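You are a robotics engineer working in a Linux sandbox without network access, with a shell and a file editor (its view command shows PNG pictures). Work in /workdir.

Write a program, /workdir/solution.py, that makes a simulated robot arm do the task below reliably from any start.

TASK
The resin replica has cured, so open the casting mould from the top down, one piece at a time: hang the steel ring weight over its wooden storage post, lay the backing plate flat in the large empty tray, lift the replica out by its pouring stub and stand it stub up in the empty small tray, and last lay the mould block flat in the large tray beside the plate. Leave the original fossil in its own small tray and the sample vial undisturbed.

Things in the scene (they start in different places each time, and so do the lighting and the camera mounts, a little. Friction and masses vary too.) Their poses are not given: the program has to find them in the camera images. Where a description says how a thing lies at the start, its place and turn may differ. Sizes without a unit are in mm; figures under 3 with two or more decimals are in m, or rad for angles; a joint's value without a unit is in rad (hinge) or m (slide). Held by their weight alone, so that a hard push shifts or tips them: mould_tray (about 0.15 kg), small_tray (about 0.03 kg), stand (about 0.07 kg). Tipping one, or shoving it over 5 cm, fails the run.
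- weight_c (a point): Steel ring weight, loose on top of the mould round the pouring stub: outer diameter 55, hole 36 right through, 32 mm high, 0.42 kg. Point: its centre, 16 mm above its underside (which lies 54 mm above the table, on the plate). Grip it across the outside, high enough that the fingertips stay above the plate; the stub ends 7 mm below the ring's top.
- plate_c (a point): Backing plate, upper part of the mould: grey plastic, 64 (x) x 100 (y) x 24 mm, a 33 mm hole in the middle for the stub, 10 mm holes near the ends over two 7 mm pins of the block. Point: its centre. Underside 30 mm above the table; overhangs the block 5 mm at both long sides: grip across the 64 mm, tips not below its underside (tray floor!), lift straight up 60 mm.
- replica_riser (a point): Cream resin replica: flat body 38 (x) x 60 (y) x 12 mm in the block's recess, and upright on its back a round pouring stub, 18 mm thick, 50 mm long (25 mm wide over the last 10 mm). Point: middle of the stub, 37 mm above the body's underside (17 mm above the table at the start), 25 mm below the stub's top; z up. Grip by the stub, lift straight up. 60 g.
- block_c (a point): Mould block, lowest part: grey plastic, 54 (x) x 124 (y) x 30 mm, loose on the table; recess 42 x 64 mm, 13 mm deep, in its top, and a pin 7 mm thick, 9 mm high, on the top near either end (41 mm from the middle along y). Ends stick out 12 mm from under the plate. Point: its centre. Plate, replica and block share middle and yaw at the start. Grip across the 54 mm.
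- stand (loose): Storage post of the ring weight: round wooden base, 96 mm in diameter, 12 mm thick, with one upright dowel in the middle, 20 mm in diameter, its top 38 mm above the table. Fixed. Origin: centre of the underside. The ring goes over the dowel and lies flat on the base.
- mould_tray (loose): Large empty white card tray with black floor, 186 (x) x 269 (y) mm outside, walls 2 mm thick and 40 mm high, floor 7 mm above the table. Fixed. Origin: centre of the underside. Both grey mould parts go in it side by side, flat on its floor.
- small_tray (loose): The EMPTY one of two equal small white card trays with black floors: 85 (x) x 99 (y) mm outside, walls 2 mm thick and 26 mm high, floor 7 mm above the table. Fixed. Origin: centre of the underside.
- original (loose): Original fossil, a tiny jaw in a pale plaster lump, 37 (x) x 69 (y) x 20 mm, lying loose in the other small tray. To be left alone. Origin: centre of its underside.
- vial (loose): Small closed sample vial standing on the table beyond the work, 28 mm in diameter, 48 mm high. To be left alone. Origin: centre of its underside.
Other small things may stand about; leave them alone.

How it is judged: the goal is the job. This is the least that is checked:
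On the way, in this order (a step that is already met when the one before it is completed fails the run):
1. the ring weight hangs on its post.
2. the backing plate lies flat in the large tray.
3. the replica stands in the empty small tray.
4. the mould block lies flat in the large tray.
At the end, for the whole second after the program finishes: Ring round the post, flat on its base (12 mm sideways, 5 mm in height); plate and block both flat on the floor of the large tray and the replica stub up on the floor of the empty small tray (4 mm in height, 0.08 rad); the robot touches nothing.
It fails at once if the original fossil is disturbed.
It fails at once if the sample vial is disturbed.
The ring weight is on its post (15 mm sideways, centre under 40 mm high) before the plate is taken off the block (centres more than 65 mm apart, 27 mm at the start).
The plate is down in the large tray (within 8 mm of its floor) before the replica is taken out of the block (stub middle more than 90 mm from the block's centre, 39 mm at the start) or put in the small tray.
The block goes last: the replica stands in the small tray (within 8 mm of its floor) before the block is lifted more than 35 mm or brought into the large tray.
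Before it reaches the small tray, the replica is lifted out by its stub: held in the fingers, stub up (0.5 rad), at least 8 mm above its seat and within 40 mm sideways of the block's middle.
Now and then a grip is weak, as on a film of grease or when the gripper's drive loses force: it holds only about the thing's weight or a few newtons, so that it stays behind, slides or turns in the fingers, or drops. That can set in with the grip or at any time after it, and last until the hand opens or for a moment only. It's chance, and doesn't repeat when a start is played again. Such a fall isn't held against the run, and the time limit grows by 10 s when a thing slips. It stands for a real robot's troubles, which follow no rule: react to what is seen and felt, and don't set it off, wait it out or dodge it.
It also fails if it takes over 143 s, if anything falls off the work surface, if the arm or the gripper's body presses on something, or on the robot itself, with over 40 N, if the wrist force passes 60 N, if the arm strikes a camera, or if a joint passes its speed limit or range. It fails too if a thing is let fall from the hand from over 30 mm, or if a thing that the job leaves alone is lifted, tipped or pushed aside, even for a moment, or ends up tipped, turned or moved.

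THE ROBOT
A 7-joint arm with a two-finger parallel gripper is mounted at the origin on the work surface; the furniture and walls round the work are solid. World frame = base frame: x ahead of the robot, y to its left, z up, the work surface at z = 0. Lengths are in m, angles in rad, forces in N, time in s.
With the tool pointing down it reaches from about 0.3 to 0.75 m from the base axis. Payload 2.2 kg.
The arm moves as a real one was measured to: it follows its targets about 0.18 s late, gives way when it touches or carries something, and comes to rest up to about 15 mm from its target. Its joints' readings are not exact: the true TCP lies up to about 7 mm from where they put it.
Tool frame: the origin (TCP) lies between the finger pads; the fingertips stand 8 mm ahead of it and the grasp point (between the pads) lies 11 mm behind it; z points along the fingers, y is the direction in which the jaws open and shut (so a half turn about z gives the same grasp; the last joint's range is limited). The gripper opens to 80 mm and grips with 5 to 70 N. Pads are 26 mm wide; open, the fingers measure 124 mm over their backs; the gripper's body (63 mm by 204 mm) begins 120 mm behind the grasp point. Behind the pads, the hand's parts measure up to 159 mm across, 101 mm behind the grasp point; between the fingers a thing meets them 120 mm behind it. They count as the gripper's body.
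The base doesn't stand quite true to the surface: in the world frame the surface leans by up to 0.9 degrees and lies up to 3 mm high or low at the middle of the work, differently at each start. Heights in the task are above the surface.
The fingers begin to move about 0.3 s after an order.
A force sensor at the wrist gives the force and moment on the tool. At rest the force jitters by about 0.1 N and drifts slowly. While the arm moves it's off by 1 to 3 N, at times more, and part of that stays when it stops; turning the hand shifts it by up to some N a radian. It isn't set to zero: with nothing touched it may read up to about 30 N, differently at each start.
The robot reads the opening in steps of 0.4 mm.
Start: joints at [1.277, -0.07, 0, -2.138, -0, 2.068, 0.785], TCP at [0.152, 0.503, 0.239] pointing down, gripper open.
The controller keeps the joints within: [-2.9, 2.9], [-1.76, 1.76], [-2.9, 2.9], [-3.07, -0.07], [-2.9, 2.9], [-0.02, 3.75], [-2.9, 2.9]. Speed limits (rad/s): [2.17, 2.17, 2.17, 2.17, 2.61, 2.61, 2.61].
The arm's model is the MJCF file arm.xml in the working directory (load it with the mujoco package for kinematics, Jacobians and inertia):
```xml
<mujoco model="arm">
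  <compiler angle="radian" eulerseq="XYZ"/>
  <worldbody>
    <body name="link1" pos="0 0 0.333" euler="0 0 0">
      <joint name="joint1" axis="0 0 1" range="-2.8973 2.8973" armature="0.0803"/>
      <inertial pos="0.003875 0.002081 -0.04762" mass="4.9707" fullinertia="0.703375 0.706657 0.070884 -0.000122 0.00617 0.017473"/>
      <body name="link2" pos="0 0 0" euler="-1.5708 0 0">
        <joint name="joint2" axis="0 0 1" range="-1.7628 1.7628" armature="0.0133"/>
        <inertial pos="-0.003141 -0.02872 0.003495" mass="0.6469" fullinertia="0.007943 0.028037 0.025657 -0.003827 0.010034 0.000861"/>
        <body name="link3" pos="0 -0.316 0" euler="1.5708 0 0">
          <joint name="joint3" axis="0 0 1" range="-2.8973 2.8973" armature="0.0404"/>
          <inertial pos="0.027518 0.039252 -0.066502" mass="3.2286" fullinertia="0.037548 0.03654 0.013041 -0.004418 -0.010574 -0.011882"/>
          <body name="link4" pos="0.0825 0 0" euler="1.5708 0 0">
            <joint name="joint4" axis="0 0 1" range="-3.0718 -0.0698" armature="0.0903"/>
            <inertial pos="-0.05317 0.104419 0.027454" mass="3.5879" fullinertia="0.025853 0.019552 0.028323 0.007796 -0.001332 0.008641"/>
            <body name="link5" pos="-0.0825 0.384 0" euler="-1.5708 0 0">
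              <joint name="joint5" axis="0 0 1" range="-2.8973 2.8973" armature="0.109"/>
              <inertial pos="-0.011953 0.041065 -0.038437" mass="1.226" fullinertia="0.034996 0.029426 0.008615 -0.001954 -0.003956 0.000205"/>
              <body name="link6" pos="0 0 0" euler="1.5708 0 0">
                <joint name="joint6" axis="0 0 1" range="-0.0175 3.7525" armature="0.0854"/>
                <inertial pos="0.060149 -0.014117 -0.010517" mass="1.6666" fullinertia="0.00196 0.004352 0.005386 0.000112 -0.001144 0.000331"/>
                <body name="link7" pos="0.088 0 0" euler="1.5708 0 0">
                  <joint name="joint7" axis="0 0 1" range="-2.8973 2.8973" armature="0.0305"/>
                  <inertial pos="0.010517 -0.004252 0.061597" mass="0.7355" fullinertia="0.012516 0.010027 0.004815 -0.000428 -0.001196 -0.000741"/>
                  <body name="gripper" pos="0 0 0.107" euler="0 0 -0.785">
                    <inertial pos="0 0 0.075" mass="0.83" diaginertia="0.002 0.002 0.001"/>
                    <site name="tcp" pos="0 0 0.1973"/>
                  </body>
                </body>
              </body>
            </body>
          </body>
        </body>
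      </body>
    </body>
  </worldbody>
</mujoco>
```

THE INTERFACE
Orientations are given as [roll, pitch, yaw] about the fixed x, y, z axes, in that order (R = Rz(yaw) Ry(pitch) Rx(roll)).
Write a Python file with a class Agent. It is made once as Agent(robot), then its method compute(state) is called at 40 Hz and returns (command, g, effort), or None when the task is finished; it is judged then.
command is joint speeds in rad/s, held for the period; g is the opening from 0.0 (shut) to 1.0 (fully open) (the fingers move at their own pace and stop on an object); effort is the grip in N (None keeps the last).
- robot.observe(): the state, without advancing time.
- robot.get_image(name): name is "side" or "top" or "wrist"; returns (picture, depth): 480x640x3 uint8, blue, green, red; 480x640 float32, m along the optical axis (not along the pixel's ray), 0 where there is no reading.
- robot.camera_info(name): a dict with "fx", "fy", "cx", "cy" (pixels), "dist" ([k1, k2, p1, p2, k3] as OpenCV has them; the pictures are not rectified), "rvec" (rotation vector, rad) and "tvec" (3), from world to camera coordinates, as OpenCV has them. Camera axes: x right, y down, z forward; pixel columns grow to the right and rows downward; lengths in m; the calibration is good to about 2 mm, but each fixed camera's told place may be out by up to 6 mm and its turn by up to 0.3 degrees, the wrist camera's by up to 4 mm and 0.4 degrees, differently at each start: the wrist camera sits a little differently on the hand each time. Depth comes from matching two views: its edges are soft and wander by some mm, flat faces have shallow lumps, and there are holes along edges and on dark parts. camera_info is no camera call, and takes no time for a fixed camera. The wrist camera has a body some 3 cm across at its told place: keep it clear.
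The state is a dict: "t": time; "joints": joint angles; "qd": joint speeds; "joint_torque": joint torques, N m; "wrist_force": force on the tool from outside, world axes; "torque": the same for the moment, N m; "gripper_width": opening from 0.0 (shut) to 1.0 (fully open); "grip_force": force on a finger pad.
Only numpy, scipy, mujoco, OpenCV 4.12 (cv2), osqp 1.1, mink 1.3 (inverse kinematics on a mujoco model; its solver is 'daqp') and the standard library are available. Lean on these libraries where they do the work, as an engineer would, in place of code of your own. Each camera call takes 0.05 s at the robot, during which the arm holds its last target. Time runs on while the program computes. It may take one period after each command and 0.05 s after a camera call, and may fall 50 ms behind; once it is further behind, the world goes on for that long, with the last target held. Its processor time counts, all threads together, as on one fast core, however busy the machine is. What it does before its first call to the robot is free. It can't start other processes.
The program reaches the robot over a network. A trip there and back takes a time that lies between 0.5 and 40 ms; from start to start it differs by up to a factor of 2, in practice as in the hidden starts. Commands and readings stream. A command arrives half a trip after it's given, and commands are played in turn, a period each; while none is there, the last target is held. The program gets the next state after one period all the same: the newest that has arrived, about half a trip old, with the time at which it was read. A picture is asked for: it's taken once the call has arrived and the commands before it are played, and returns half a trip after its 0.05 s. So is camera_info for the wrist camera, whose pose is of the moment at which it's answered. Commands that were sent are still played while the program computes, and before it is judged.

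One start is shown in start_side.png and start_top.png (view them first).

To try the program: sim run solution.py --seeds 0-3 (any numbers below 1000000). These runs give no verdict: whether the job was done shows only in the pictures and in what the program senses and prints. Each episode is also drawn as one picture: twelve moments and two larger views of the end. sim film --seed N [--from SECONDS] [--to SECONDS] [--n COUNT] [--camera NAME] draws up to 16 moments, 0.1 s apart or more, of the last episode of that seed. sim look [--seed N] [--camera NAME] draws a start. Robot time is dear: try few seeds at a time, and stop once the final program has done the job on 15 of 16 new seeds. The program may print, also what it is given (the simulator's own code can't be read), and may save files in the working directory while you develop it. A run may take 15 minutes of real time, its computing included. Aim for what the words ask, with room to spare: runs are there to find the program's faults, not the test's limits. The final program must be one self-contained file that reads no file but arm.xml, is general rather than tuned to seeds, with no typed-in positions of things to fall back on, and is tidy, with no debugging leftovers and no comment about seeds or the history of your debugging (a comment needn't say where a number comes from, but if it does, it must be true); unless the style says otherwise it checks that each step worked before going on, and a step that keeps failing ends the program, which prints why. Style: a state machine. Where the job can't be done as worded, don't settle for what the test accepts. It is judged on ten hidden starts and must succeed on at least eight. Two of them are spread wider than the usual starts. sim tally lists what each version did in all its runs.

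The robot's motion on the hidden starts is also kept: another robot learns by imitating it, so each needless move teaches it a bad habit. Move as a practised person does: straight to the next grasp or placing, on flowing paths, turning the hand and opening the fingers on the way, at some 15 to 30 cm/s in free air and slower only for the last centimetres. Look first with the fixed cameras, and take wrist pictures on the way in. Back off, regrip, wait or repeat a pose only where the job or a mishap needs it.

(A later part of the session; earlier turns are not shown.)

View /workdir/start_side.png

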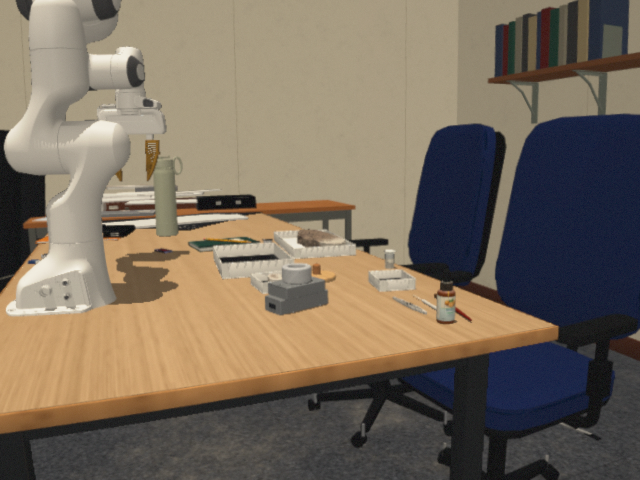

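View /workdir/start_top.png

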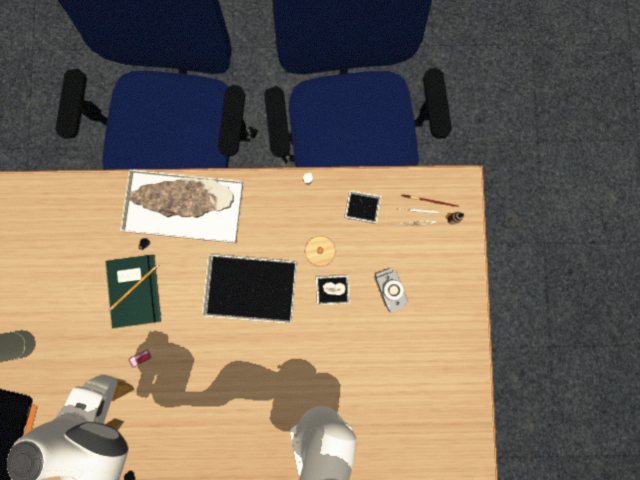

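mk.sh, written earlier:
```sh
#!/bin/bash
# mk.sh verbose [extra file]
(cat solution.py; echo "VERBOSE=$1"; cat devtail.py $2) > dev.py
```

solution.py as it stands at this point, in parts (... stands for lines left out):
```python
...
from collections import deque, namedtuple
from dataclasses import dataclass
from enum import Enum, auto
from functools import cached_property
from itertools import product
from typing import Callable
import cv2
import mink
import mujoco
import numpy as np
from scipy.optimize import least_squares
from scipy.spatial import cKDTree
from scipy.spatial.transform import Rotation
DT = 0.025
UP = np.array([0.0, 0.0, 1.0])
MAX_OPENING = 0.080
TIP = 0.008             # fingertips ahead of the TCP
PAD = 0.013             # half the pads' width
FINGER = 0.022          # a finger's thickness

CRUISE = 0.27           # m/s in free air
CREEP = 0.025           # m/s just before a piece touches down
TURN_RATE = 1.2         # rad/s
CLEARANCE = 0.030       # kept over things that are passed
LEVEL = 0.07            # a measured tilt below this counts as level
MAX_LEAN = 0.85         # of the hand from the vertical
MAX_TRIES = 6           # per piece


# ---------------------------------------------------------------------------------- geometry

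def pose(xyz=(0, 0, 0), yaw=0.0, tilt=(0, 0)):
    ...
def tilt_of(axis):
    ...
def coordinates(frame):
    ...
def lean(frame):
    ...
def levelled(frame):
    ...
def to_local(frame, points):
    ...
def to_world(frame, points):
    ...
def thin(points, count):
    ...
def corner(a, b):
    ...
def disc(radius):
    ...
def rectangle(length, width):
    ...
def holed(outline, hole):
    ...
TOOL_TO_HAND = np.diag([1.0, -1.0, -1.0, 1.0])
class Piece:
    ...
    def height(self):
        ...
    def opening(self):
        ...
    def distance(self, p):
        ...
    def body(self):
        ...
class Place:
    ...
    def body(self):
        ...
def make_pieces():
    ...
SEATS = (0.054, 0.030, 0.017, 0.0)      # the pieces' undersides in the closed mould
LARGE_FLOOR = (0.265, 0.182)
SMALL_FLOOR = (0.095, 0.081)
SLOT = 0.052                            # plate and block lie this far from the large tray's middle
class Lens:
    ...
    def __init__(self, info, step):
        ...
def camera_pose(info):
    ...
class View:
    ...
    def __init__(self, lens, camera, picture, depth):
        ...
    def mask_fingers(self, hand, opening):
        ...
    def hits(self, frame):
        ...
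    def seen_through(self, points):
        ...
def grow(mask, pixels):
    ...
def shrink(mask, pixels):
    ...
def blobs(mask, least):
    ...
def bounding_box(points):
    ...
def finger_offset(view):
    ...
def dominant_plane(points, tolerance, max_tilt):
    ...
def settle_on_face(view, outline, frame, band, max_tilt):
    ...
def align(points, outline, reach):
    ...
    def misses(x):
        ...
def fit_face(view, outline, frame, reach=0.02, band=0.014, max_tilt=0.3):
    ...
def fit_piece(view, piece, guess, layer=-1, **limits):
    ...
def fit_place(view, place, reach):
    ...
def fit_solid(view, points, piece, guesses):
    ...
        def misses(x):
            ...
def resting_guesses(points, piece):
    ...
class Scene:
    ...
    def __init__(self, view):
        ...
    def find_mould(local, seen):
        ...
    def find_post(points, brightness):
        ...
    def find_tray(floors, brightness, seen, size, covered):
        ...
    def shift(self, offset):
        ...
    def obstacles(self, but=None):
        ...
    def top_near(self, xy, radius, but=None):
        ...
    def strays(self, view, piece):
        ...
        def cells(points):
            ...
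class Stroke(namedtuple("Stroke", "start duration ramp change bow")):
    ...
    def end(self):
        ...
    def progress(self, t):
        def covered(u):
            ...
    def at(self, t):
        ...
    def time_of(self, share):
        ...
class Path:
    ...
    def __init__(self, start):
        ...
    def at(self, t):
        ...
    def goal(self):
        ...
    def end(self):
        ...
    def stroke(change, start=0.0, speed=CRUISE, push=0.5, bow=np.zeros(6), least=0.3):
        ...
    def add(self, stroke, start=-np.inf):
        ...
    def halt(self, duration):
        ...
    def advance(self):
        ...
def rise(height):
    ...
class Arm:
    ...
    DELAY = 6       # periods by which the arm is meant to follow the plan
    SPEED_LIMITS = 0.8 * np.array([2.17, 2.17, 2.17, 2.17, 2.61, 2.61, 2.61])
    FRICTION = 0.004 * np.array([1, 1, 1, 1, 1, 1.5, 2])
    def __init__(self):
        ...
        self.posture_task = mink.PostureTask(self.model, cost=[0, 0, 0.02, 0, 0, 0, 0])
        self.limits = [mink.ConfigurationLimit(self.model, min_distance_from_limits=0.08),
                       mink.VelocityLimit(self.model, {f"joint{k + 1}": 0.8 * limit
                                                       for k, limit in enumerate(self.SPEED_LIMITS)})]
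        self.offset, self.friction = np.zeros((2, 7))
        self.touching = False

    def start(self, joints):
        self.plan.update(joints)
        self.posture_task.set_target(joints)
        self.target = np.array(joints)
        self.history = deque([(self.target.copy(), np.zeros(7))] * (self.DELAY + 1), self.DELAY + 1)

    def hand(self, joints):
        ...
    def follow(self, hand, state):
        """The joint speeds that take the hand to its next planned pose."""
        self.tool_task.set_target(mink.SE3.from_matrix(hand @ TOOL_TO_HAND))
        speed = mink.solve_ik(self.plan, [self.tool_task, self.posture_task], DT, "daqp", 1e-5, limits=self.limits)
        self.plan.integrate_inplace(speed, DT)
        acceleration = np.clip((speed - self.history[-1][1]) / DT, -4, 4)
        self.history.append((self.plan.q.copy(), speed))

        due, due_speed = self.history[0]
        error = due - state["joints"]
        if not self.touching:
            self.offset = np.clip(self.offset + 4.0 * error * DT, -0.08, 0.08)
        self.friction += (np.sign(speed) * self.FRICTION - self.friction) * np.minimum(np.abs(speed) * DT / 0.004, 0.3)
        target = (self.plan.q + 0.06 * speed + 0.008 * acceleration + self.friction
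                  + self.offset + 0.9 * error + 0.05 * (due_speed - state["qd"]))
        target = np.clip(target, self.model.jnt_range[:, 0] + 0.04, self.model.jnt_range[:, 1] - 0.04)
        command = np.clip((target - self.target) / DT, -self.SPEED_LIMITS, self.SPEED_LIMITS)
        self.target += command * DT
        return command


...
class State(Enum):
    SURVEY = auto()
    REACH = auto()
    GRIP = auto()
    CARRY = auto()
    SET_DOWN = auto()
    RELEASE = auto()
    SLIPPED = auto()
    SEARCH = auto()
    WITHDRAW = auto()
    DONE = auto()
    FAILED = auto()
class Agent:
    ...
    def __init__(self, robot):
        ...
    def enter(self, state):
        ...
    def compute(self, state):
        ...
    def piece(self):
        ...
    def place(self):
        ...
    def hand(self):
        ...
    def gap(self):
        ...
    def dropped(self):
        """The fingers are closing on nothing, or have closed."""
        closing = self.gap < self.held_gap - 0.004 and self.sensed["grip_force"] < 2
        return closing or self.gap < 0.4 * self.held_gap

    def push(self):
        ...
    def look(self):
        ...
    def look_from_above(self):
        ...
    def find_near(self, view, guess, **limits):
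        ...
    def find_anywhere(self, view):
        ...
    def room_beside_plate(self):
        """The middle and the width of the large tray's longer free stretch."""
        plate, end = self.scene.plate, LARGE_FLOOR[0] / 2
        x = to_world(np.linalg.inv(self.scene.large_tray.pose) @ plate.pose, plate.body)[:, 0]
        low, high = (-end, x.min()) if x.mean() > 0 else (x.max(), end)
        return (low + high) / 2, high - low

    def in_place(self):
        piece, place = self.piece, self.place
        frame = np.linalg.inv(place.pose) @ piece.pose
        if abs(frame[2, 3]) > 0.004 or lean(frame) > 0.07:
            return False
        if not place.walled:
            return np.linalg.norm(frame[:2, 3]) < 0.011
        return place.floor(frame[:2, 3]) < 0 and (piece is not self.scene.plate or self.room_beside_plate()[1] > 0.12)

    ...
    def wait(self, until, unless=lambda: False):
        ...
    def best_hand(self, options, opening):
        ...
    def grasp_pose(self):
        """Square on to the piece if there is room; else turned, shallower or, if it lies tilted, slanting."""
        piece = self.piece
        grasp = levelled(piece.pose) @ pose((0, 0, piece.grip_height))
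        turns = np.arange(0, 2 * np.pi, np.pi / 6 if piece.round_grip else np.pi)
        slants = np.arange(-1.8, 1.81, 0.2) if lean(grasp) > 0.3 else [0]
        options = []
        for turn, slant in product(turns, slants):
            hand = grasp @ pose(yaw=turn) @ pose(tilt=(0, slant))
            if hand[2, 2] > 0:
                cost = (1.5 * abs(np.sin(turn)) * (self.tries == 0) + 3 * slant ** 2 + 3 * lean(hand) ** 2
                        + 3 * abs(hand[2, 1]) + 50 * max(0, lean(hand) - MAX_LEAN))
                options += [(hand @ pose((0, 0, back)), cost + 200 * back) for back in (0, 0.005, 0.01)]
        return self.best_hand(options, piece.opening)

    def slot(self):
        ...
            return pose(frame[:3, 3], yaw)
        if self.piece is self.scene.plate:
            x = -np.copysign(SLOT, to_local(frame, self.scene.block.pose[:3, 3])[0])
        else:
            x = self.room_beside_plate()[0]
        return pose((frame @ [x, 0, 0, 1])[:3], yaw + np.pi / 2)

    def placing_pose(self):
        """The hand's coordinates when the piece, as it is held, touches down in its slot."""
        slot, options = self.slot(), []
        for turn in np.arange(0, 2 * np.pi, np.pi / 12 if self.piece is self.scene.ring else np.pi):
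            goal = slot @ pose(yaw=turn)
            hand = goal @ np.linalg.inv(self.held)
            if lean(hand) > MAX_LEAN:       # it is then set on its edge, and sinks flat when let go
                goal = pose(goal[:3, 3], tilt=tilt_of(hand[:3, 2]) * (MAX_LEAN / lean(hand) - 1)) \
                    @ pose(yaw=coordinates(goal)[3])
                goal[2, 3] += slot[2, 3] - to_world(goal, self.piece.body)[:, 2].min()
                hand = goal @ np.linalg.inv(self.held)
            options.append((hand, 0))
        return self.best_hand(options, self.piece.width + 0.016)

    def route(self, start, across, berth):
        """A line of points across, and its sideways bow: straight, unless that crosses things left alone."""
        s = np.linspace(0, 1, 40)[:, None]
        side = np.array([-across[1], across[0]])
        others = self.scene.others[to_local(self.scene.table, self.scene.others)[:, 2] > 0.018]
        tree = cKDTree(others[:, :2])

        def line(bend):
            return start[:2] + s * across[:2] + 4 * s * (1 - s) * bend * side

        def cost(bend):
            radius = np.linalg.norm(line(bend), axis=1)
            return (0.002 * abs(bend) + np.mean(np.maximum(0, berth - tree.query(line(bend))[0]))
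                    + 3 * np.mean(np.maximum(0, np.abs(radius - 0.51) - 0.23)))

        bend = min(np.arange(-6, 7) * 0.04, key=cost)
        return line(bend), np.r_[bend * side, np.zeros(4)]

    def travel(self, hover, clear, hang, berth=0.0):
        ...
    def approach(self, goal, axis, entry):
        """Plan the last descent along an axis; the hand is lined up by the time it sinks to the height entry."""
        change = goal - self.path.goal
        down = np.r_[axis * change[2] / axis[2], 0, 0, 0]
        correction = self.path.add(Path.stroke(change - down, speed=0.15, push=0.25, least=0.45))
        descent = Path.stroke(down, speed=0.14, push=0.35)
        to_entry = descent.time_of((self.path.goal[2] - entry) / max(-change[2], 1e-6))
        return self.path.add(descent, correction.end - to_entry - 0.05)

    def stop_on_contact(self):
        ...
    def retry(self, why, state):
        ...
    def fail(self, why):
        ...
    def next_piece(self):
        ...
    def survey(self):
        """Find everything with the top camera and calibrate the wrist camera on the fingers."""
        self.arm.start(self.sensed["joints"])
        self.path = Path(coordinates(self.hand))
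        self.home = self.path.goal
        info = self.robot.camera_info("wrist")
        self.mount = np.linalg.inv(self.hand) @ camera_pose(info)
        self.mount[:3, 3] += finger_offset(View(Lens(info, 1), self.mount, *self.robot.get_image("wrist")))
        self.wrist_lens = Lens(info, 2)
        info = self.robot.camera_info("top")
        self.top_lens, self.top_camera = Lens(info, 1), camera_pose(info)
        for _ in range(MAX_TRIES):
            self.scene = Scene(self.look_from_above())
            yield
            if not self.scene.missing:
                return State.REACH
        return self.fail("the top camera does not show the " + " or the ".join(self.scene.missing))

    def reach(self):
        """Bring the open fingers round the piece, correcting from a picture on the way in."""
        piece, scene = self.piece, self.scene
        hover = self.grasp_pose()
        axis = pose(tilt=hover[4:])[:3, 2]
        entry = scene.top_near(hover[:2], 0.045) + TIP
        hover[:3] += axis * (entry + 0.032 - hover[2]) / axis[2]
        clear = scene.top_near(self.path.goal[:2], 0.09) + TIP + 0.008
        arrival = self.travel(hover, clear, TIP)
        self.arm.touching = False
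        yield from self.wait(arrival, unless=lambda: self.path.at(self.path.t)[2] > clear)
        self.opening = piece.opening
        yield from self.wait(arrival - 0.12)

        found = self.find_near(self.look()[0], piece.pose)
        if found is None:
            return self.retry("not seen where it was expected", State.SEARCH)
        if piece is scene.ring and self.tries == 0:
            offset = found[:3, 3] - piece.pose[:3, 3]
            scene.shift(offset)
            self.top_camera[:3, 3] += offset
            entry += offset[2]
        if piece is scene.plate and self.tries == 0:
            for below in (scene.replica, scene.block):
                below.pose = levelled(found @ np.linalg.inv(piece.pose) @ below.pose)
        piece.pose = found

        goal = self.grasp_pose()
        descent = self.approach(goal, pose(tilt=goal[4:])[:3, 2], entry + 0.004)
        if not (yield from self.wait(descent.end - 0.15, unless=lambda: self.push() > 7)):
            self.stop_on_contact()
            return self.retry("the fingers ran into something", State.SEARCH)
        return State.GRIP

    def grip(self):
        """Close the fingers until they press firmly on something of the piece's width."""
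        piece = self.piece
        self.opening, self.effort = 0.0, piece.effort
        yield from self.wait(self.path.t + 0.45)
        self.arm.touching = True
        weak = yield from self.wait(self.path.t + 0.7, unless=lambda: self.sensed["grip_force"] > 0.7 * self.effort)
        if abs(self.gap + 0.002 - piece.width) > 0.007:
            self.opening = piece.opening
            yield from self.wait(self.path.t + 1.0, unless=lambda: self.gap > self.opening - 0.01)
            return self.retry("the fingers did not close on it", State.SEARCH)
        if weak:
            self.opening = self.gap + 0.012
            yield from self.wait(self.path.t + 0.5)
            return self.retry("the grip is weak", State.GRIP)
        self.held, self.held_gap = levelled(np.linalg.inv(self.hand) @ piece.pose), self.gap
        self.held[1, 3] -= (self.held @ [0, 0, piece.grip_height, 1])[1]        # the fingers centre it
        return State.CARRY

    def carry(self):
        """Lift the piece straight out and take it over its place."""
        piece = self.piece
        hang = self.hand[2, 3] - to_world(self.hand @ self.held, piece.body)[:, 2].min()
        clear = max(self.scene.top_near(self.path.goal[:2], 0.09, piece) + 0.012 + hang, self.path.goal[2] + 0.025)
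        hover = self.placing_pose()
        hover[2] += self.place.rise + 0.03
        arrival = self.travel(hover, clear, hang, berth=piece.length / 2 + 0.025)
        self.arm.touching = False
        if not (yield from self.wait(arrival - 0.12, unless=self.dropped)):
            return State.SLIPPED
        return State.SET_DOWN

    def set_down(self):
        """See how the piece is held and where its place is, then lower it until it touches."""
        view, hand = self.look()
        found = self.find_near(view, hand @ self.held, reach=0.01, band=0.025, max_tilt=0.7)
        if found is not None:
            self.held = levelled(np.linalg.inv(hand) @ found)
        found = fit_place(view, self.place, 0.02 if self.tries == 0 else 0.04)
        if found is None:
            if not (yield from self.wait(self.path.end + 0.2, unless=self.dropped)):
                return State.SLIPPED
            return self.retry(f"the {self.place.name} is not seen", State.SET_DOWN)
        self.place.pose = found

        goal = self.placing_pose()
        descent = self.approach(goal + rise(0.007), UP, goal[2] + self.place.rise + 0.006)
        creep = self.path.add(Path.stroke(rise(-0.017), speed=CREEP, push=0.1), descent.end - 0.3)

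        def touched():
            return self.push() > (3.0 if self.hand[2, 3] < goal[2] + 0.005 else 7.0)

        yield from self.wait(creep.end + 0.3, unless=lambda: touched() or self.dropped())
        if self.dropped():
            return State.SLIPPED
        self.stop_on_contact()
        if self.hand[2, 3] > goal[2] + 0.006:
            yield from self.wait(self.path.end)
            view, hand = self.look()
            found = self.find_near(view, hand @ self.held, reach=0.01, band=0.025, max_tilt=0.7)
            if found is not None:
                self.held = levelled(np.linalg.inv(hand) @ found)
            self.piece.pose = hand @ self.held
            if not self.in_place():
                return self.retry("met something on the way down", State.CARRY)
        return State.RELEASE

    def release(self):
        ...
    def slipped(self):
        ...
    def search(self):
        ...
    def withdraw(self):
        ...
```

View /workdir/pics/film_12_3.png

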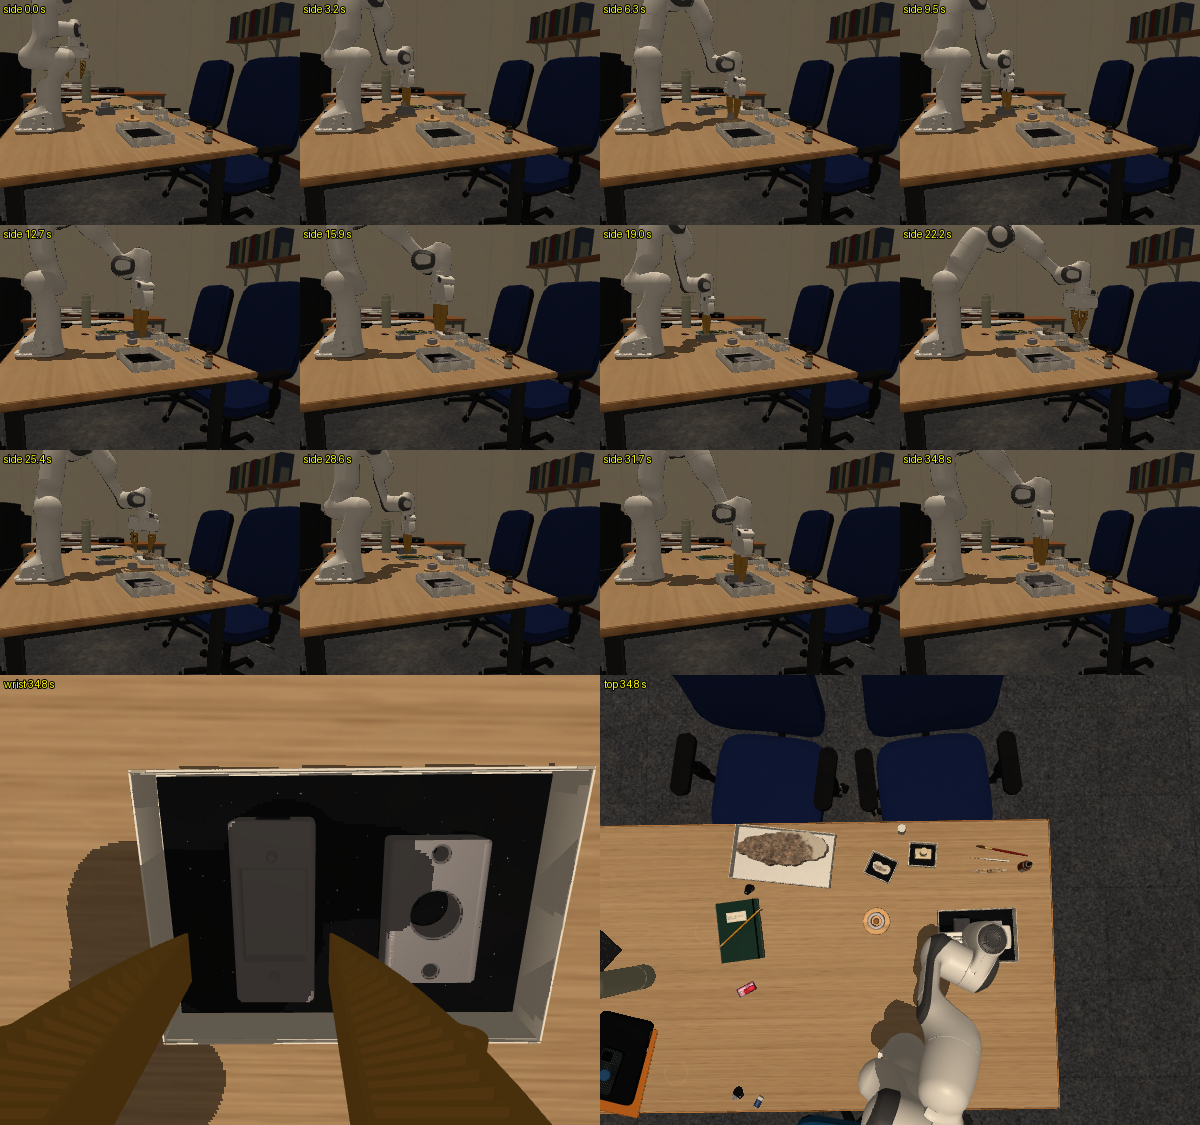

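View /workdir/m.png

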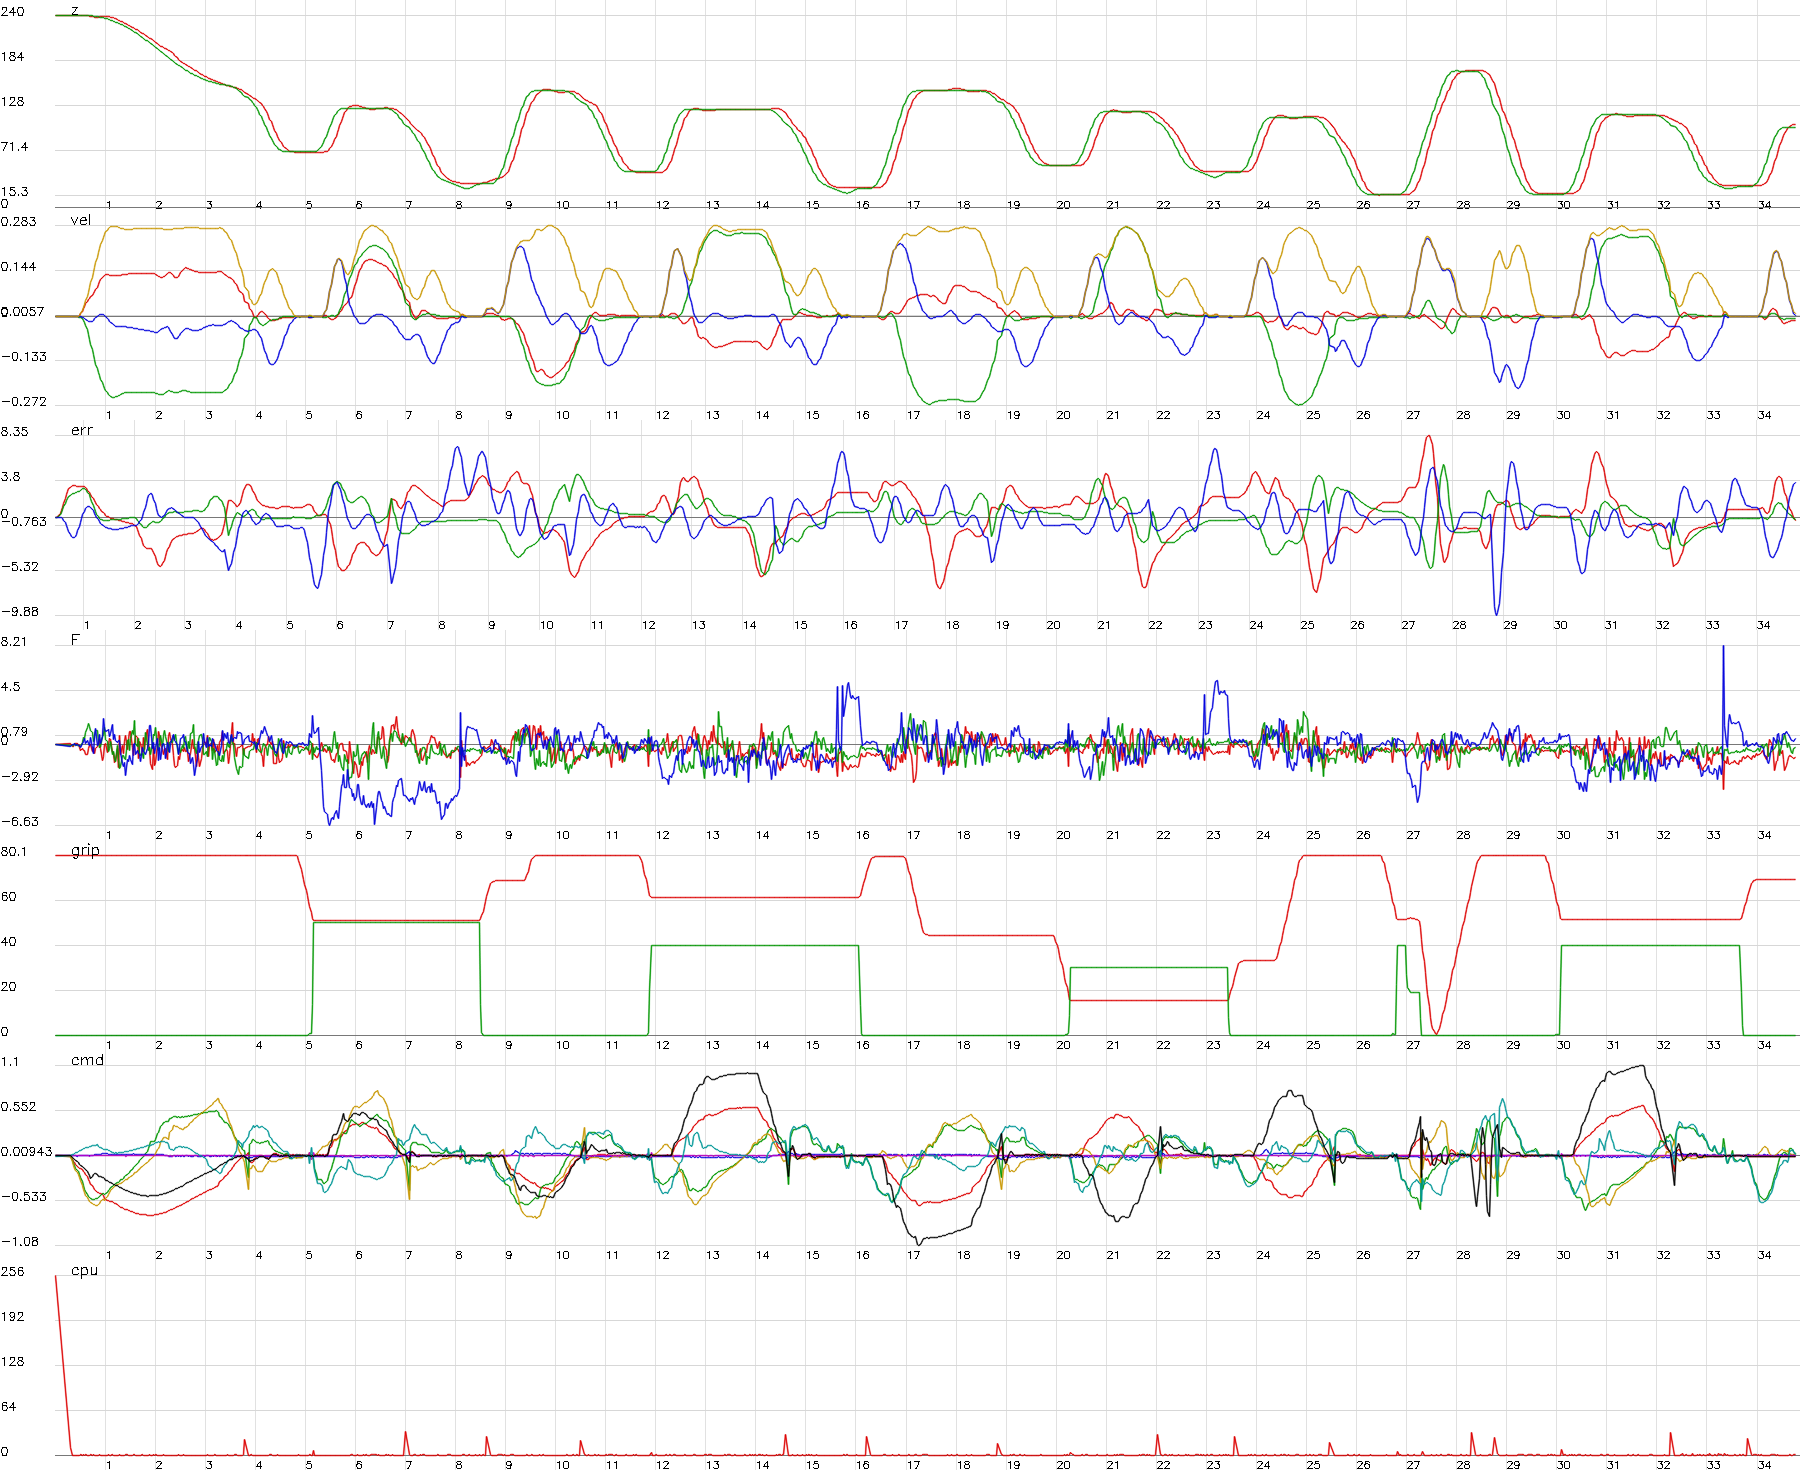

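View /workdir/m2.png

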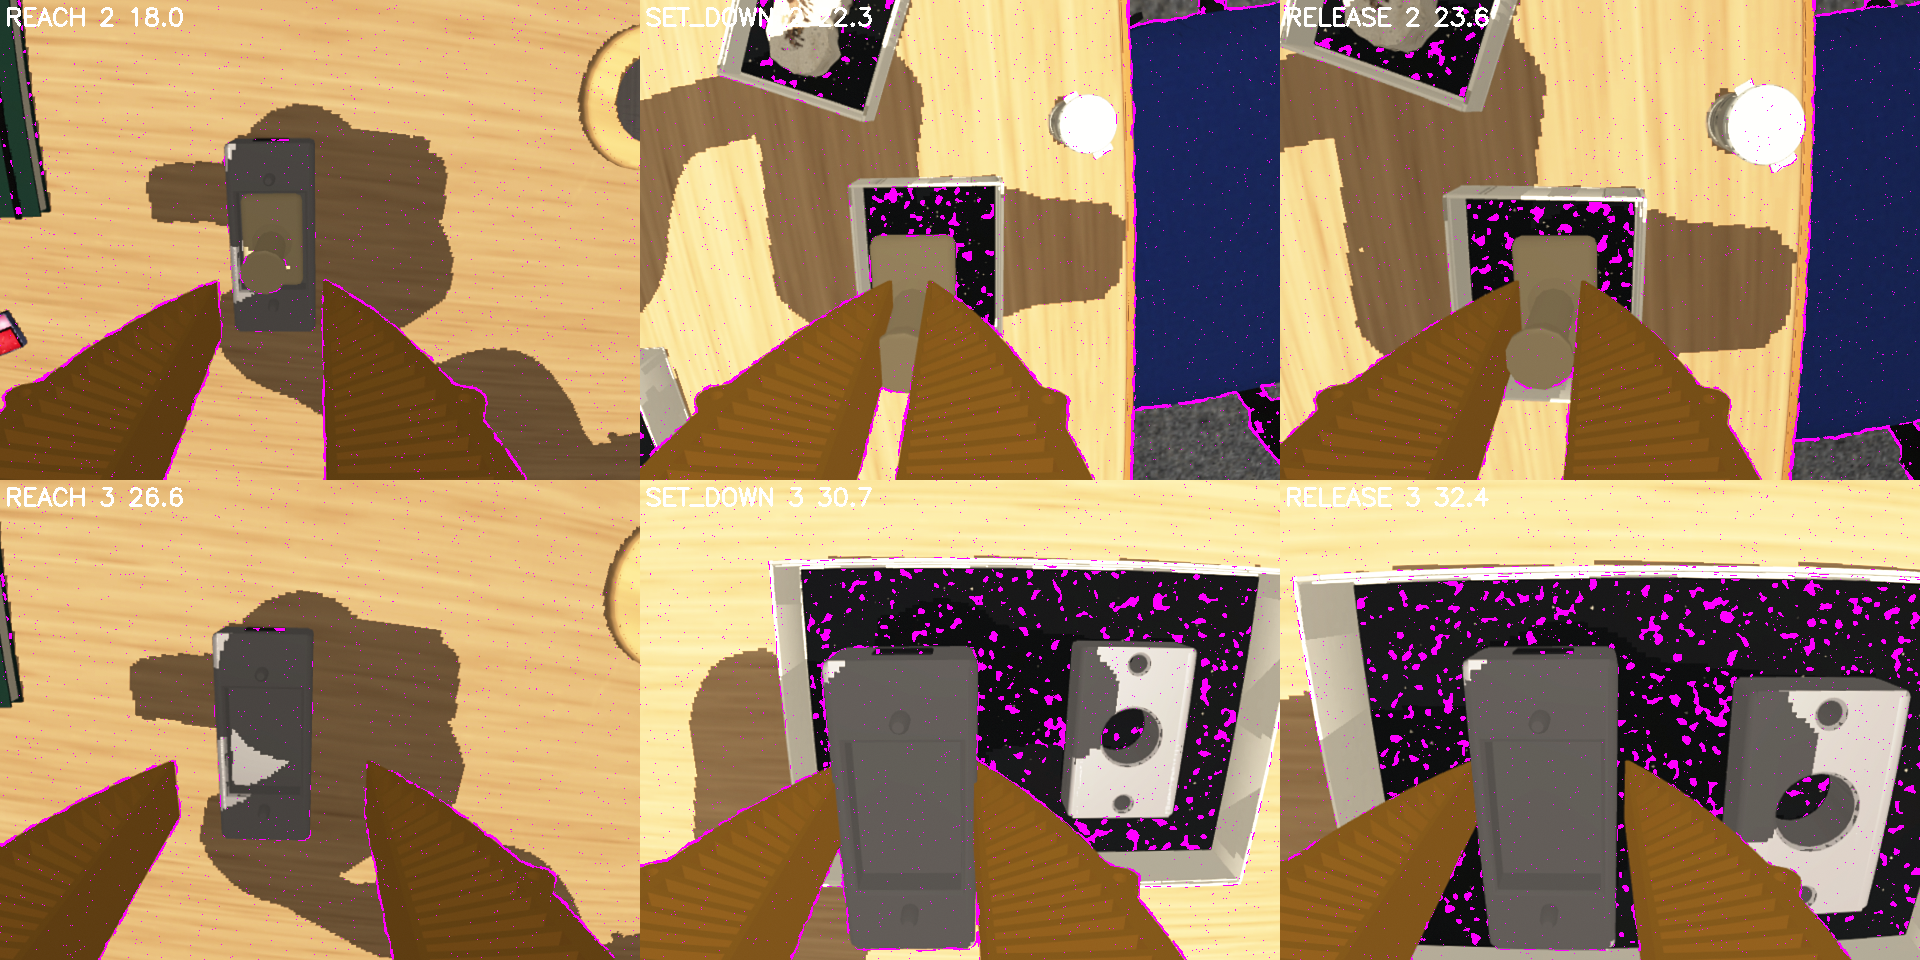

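```bash
cd /workdir; cat > ed.py <<'E'
s=open('solution.py').read()
def rep(a,b):
    global s
    assert s.count(a)>=1,a
    s=s.replace(a,b)
def between(a,b,new):
    global s
    i=s.index(a);j=s.index(b,i) if b else len(s)
    s=s[:i]+new+s[j:]
def save(): open('solution.py','w').write(s)
E
python - <<'E'
from ed import *
rep("LEVEL = 0.07 ","LEVEL = 0.10 ")
rep("""    def start(self, joints):
""","""    def start(self, state):
        joints, self.time = state["joints"], state["t"]
""")
rep('self.arm.start(self.sensed["joints"])','self.arm.start(self.sensed)')
rep("""        self.history.append((self.plan.q.copy(), speed))
""","""        missed = min(int((state["t"] - self.time) / DT - 0.5), self.DELAY)      # the arm moved on meanwhile
        self.time = state["t"]
        self.history.extend([self.history[-1]] * missed + [(self.plan.q.copy(), speed)])
""")
rep("grasp = levelled(piece.pose) @ pose((0, 0, piece.grip_height))","grasp = levelled(piece.pose @ pose((0, 0, piece.grip_height)))")
between("    def placing_pose(","    def route(",'''    def placing_pose(self):
        """The hand's coordinates when the piece, as it is held, touches down in its slot.

        A slight tilt in the fingers is ignored, and a great one made up for as far as the hand can lean:
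        the piece then touches with an edge and sinks flat when let go.
        """
        slot, options = self.slot(), []
        for turn in np.arange(0, 2 * np.pi, np.pi / 12 if self.piece is self.scene.ring else np.pi):
            hand = slot @ pose(yaw=turn) @ np.linalg.inv(self.held)
            x = coordinates(hand)
            share = 0 if lean(hand) < LEVEL else min(1, MAX_LEAN / lean(hand))
            hand = pose(yaw=x[3], tilt=share * x[4:])
            hand[:3, 3] = slot[:3, 3] - (hand @ self.held)[:3, 3]
            hand[2, 3] -= self.gap_under(hand @ self.held)
            options.append((hand, 0))
        return self.best_hand(options, self.piece.width + 0.016)

''')
rep("    def in_place(self):","""    def gap_under(self, frame):
        \"\"\"How far the present piece, at this pose, is above the floor of its place.\"\"\"
        return to_world(np.linalg.inv(self.place.pose) @ frame, self.piece.body)[:, 2].min()

    def in_place(self):""")
rep("lean(frame) > 0.07","lean(frame) > LEVEL")
rep("self.held = levelled(np.linalg.inv(hand) @ found)","self.held = np.linalg.inv(hand) @ found")
rep("levelled(np.linalg.inv(self.hand) @ piece.pose), self.gap","np.linalg.inv(self.hand) @ piece.pose, self.gap")
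rep("""            self.piece.pose = hand @ self.held
            if not self.in_place():""","""            self.piece.pose = hand @ self.held
            if self.gap_under(self.piece.pose) > 0.005:""")
rep("arrival - 0.12","arrival - 0.2")
rep("push=0.25, least=0.45","push=0.25, least=0.5")
rep('''        """The fingers are closing on nothing, or have closed."""
''','''        """Whether the fingers are closing on nothing, or have closed. A slackening grip is tightened."""
        if self.sensed["grip_force"] < 0.7 * self.effort:
            self.effort = 70
''')
save()
E
cat > inj.py <<'E'

_rng=np.random.default_rng()
def inject(s,st,r):
    if s.inj is None: s.inj={k:_rng.uniform(*FR) for k in STEPS};s.i0=None;s.iu=-1
    if s.state==State.CARRY:
        if s.i0 is None: s.i0=s.path.t
        if s.step in s.inj and s.path.t>s.i0+s.inj[s.step]*(s.path.end-s.i0)-.3:
            print('INJECT',s.step,round(s.inj.pop(s.step),2));s.iu=s.path.t+.2;s.ig=(s.gap+.005)/.08
    else: s.i0=None
    return (r[0],s.ig,r[2]) if s.path.t<s.iu else r
STEPS=(0,1,2,3);FR=(.2,.85)
E
./mk.sh 0 inj.py; sim run dev.py --seeds 4-5
```

```text
seed 4: ran (70.93 s, 0.96 s of it while the program computed)
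  peaks (forces smoothed over 0.04 s; joint_speed as a share of its limit): {'wrist_N': 13.24, 'joint_speed': 0.86}
  printed:
    INJECT 0 0.71
    ring weight: slipped out of the fingers
    8.28 SEARCH 0 hand [674.2 141.1 131.   30.    0.   -0.2] err [-11.6 -35.7  20. ] gap 43.0 grip 0.0
        fit_piece ring weight None 9ms
        solid 1728 3 None 20ms
        solid 1140 19 [660.3 114.9  35.2 135.8  52.5 -72.3] 132ms
    9.38 REACH 0 hand [669.2 135.6 169.9  30.   -0.2   0.4] err [-2.2 -0.2 -0.1] gap 80.1 grip 0.0
    11.61 GRIP 0 hand [644.5 117.4  59.1  39.5  23.9 -35.1] err [-2.5  3.7 14. ] gap 80.1 grip 0.0
    ring weight: the fingers did not close on it
    13.76 SEARCH 0 hand [656.2 104.   55.7  40.3  18.3 -41.2] err [ 9.2 -9.7 10.5] gap 65.6 grip 0.0
        fit_piece ring weight None 4ms
        solid 908 3 [651.7  61.6  33.7  89.4 -83.  -31.3] 27ms
    15.88 REACH 0 hand [671.7  58.4 159.4  35.   -1.5   0.5] err [ 13.4 -63.5 -10.6] gap 80.1 grip 0.0
    18.68 GRIP 0 hand [652.   82.7  43.8 112.3 -44.6  -7.5] err [3.5 6.8 8.1] gap 80.1 grip 0.0
    19.32 CARRY 0 hand [649.8  76.6  34.2 112.3 -44.3  -7.7] err [ 1.3  0.7 -1.6] gap 51.6 grip 50.0
    21.43 SET_DOWN 0 hand [678.6 158.  101.8 105.8  39.4  10.6] err [-1.7 -7.2 15. ] gap 51.6 grip 50.0
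    23.03 RELEASE 0 hand [674.1 172.1  27.4  89.8  46.   -0.3] err [-1.5  0.2  1. ] gap 51.6 grip 50.9
    INJECT 1 0.65
    backing plate: slipped out of the fingers
    30.89 SEARCH 1 hand [501.4 208.4 130.5  -0.8  -0.1   0. ] err [ 60.5 -58.1   0.4] gap 53.1 grip 0.0
        fit_piece backing plate None 14ms
        solid 2755 3 [526.1 171.9   6.    8.3  -0.6  -0.4] 32ms
    32.29 REACH 1 hand [504.9 203.  168.5  -4.5  -0.2   0.2] err [-0.2 -0.3 -1.5] gap 80.1 grip 0.0
    33.62 GRIP 1 hand [526.5 172.7  32.8  10.   -0.    0. ] err [-0.4  0.3 14.1] gap 80.1 grip 0.0
    34.17 CARRY 1 hand [526.8 172.5  17.4   9.9  -0.   -0. ] err [-0.1  0.1 -1.2] gap 61.3 grip 40.0
    35.79 SET_DOWN 1 hand [376.7 303.2 112.9  -5.9   0.    0.1] err [ 10.3 -11.7  22.4] gap 61.3 grip 40.0
    37.05 RELEASE 1 hand [363.7 317.2  24.9  -7.    0.1  -0.1] err [0.2 0.3 1. ] gap 61.3 grip 40.0
    INJECT 2 0.47
    replica: slipped out of the fingers
    43.91 SEARCH 2 hand [ 601.4 -113.   122.3   76.2    0.1    0. ] err [-27.1 -76.1   1.4] gap 7.0 grip 0.0
        fit_piece replica None 0ms
        solid 11 3 None 0ms
        solid 1081 19 [ 551.4 -127.2   27.   105.    25.2  -98.6] 168ms
    45.28 REACH 2 hand [ 599.4 -121.5  169.9   92.8   -0.1    0.2] err [-1.2 -0.1 -0.1] gap 80.1 grip 0.0
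        fit_piece replica None 12ms
        solid 1234 3 [ 549.2 -124.    26.2  105.9   25.1  -97.7] 24ms
    48.04 GRIP 2 hand [ 505.2 -131.2   31.4   14.7    6.9  -31.1] err [-9.1  1.6  7.4] gap 44.1 grip 0.0
    48.69 CARRY 2 hand [ 515.8 -133.5   20.6   14.7    6.6  -31.3] err [ 1.6 -0.7 -3.4] gap 14.8 grip 30.0
    51.94 SET_DOWN 2 hand [ 654.5    8.8  128.9 -171.5   10.   -47.8] err [ 1.7  5.2 29.1] gap 14.8 grip 29.9
        fit_piece replica None 10ms
        solid 1741 3 [643.7   7.6  94.5 -80.4  -3.1  19.8] 16ms
    54.12 RELEASE 2 hand [659.3 -19.2  54.5 170.4  -8.2 -43.4] err [  9.6 -11.1   1. ] gap 14.8 grip 30.0
    INJECT 3 0.59
    mould block: slipped out of the fingers
    61.41 SEARCH 3 hand [362.   68.7 152.7   0.9  -0.   -0.4] err [  9.5 -81.6   0.6] gap 43.4 grip 0.0
        fit_piece mould block None 16ms
        solid 2158 3 None 28ms
        solid 3221 19 [345.6  20.4   7.3  -9.3  -0.7   0.1] 183ms
    62.78 REACH 3 hand [360.1  61.7 170.4  -3.7  -0.    0. ] err [-1.3 -0.1  0.4] gap 80.1 grip 0.0
    64.26 GRIP 3 hand [344.5  20.7  34.2  -9.3  -0.1   0.2] err [-1.5 -0.5 12.3] gap 80.1 grip 0.0
    64.91 CARRY 3 hand [344.8  20.8  19.5  -9.3  -0.    0.1] err [-1.3 -0.5 -2.4] gap 51.6 grip 40.0
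    66.76 SET_DOWN 3 hand [339.9 195.1 142.8  -6.6   0.   -0.3] err [ -9.1 -15.5  53.9] gap 51.6 grip 40.0
    68.02 RELEASE 3 hand [352.4 210.6  25.9  -7.6   0.   -0.1] err [1.6 0.7 1. ] gap 51.6 grip 40.0
    68.47 WITHDRAW 3 hand [352.2 210.5  25.5  -7.6   0.1  -0.1] err [1.4 0.6 0.6] gap 62.5 grip 0.0
    The mould is open and all four pieces are in their places.
    69.47 DONE 3 hand [349.9 209.1 103.3  -7.6   0.2  -0.3] err [-1.  -0.8  3.3] gap 69.5 grip 0.0
    id 48d125 t 69.5 final rel: [0.3 0.6 0.3 0.2 0.2] [55.5 -0.6  0.6  0.2 -0.4] [-8.8 -9.5 -1.8  2.2 -0.4] [-52.4  -1.7  -0.1   0.2  -0.2]
seed 5: stopped at 31.62 s: the arm or the gripper's body pressed on something with over 40 N (31.62 s, 0.73 s of it while the program computed)
  peaks (forces smoothed over 0.04 s; joint_speed as a share of its limit): {'wrist_N': 13.14, 'joint_speed': 0.67}
  printed:
    INJECT 0 0.73
    ring weight: slipped out of the fingers
    6.32 SEARCH 0 hand [ 670.8 -156.2  133.9   90.4   -0.    -0.1] err [-23.9  50.   10.7] gap 43.0 grip 0.0
        fit_piece ring weight None 0ms
        solid 1102 3 None 24ms
        solid 1190 19 [ 613.5 -105.5    0.6    0.8   -0.3   -0.7] 151ms
    7.54 REACH 0 hand [ 667.4 -151.9  168.2   90.2    0.1    0.2] err [-1.6  0.3 -1.8] gap 80.1 grip 0.0
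    9.20 GRIP 0 hand [ 608.1 -102.2   27.    90.8    0.     0.1] err [-5.4  0.7 11.8] gap 80.1 grip 0.0
    9.85 CARRY 0 hand [ 613.1 -103.    15.9   90.8   -0.1   -0.3] err [-0.4 -0.1  0.7] gap 51.6 grip 50.0
    11.07 SET_DOWN 0 hand [ 671.5 -181.4  101.8   89.7   -0.2    0.2] err [-18.5  14.7  19.4] gap 51.6 grip 50.0
    12.18 RELEASE 0 hand [ 695.7 -200.1   31.4   90.    -0.    -0. ] err [ 3.  -0.8  1. ] gap 48.4 grip 69.9
    INJECT 1 0.67
    backing plate: slipped out of the fingers
    20.48 SEARCH 1 hand [ 459.6 -223.6  131.5   12.6   -0.1   -0.3] err [-4.8 82.1  1.3] gap 52.7 grip 0.0
    INJECT 2 0.46
    replica: slipped out of the fingers
    27.69 SEARCH 2 hand [426.9 180.2 118.8  90.6  -0.    0.1] err [ 1.  80.3  0. ] gap 5.9 grip 0.0
        fit_piece replica None 8ms
        solid 0 3 None 0ms
        solid 2513 19 None 146ms
        solid 1131 19 [ 382.9  226.7   24.9  -88.5    5.1 -103. ] 178ms
    29.07 REACH 2 hand [427.4 186.7 168.4  89.6  -0.2   0.3] err [-0.7 -0.5 -1.6] gap 80.1 grip 0.0
seed 4 drawn, picture: /workdir/pics/film_14_4.png
seed 5 drawn, picture: /workdir/pics/film_14_5.png
2 run
```

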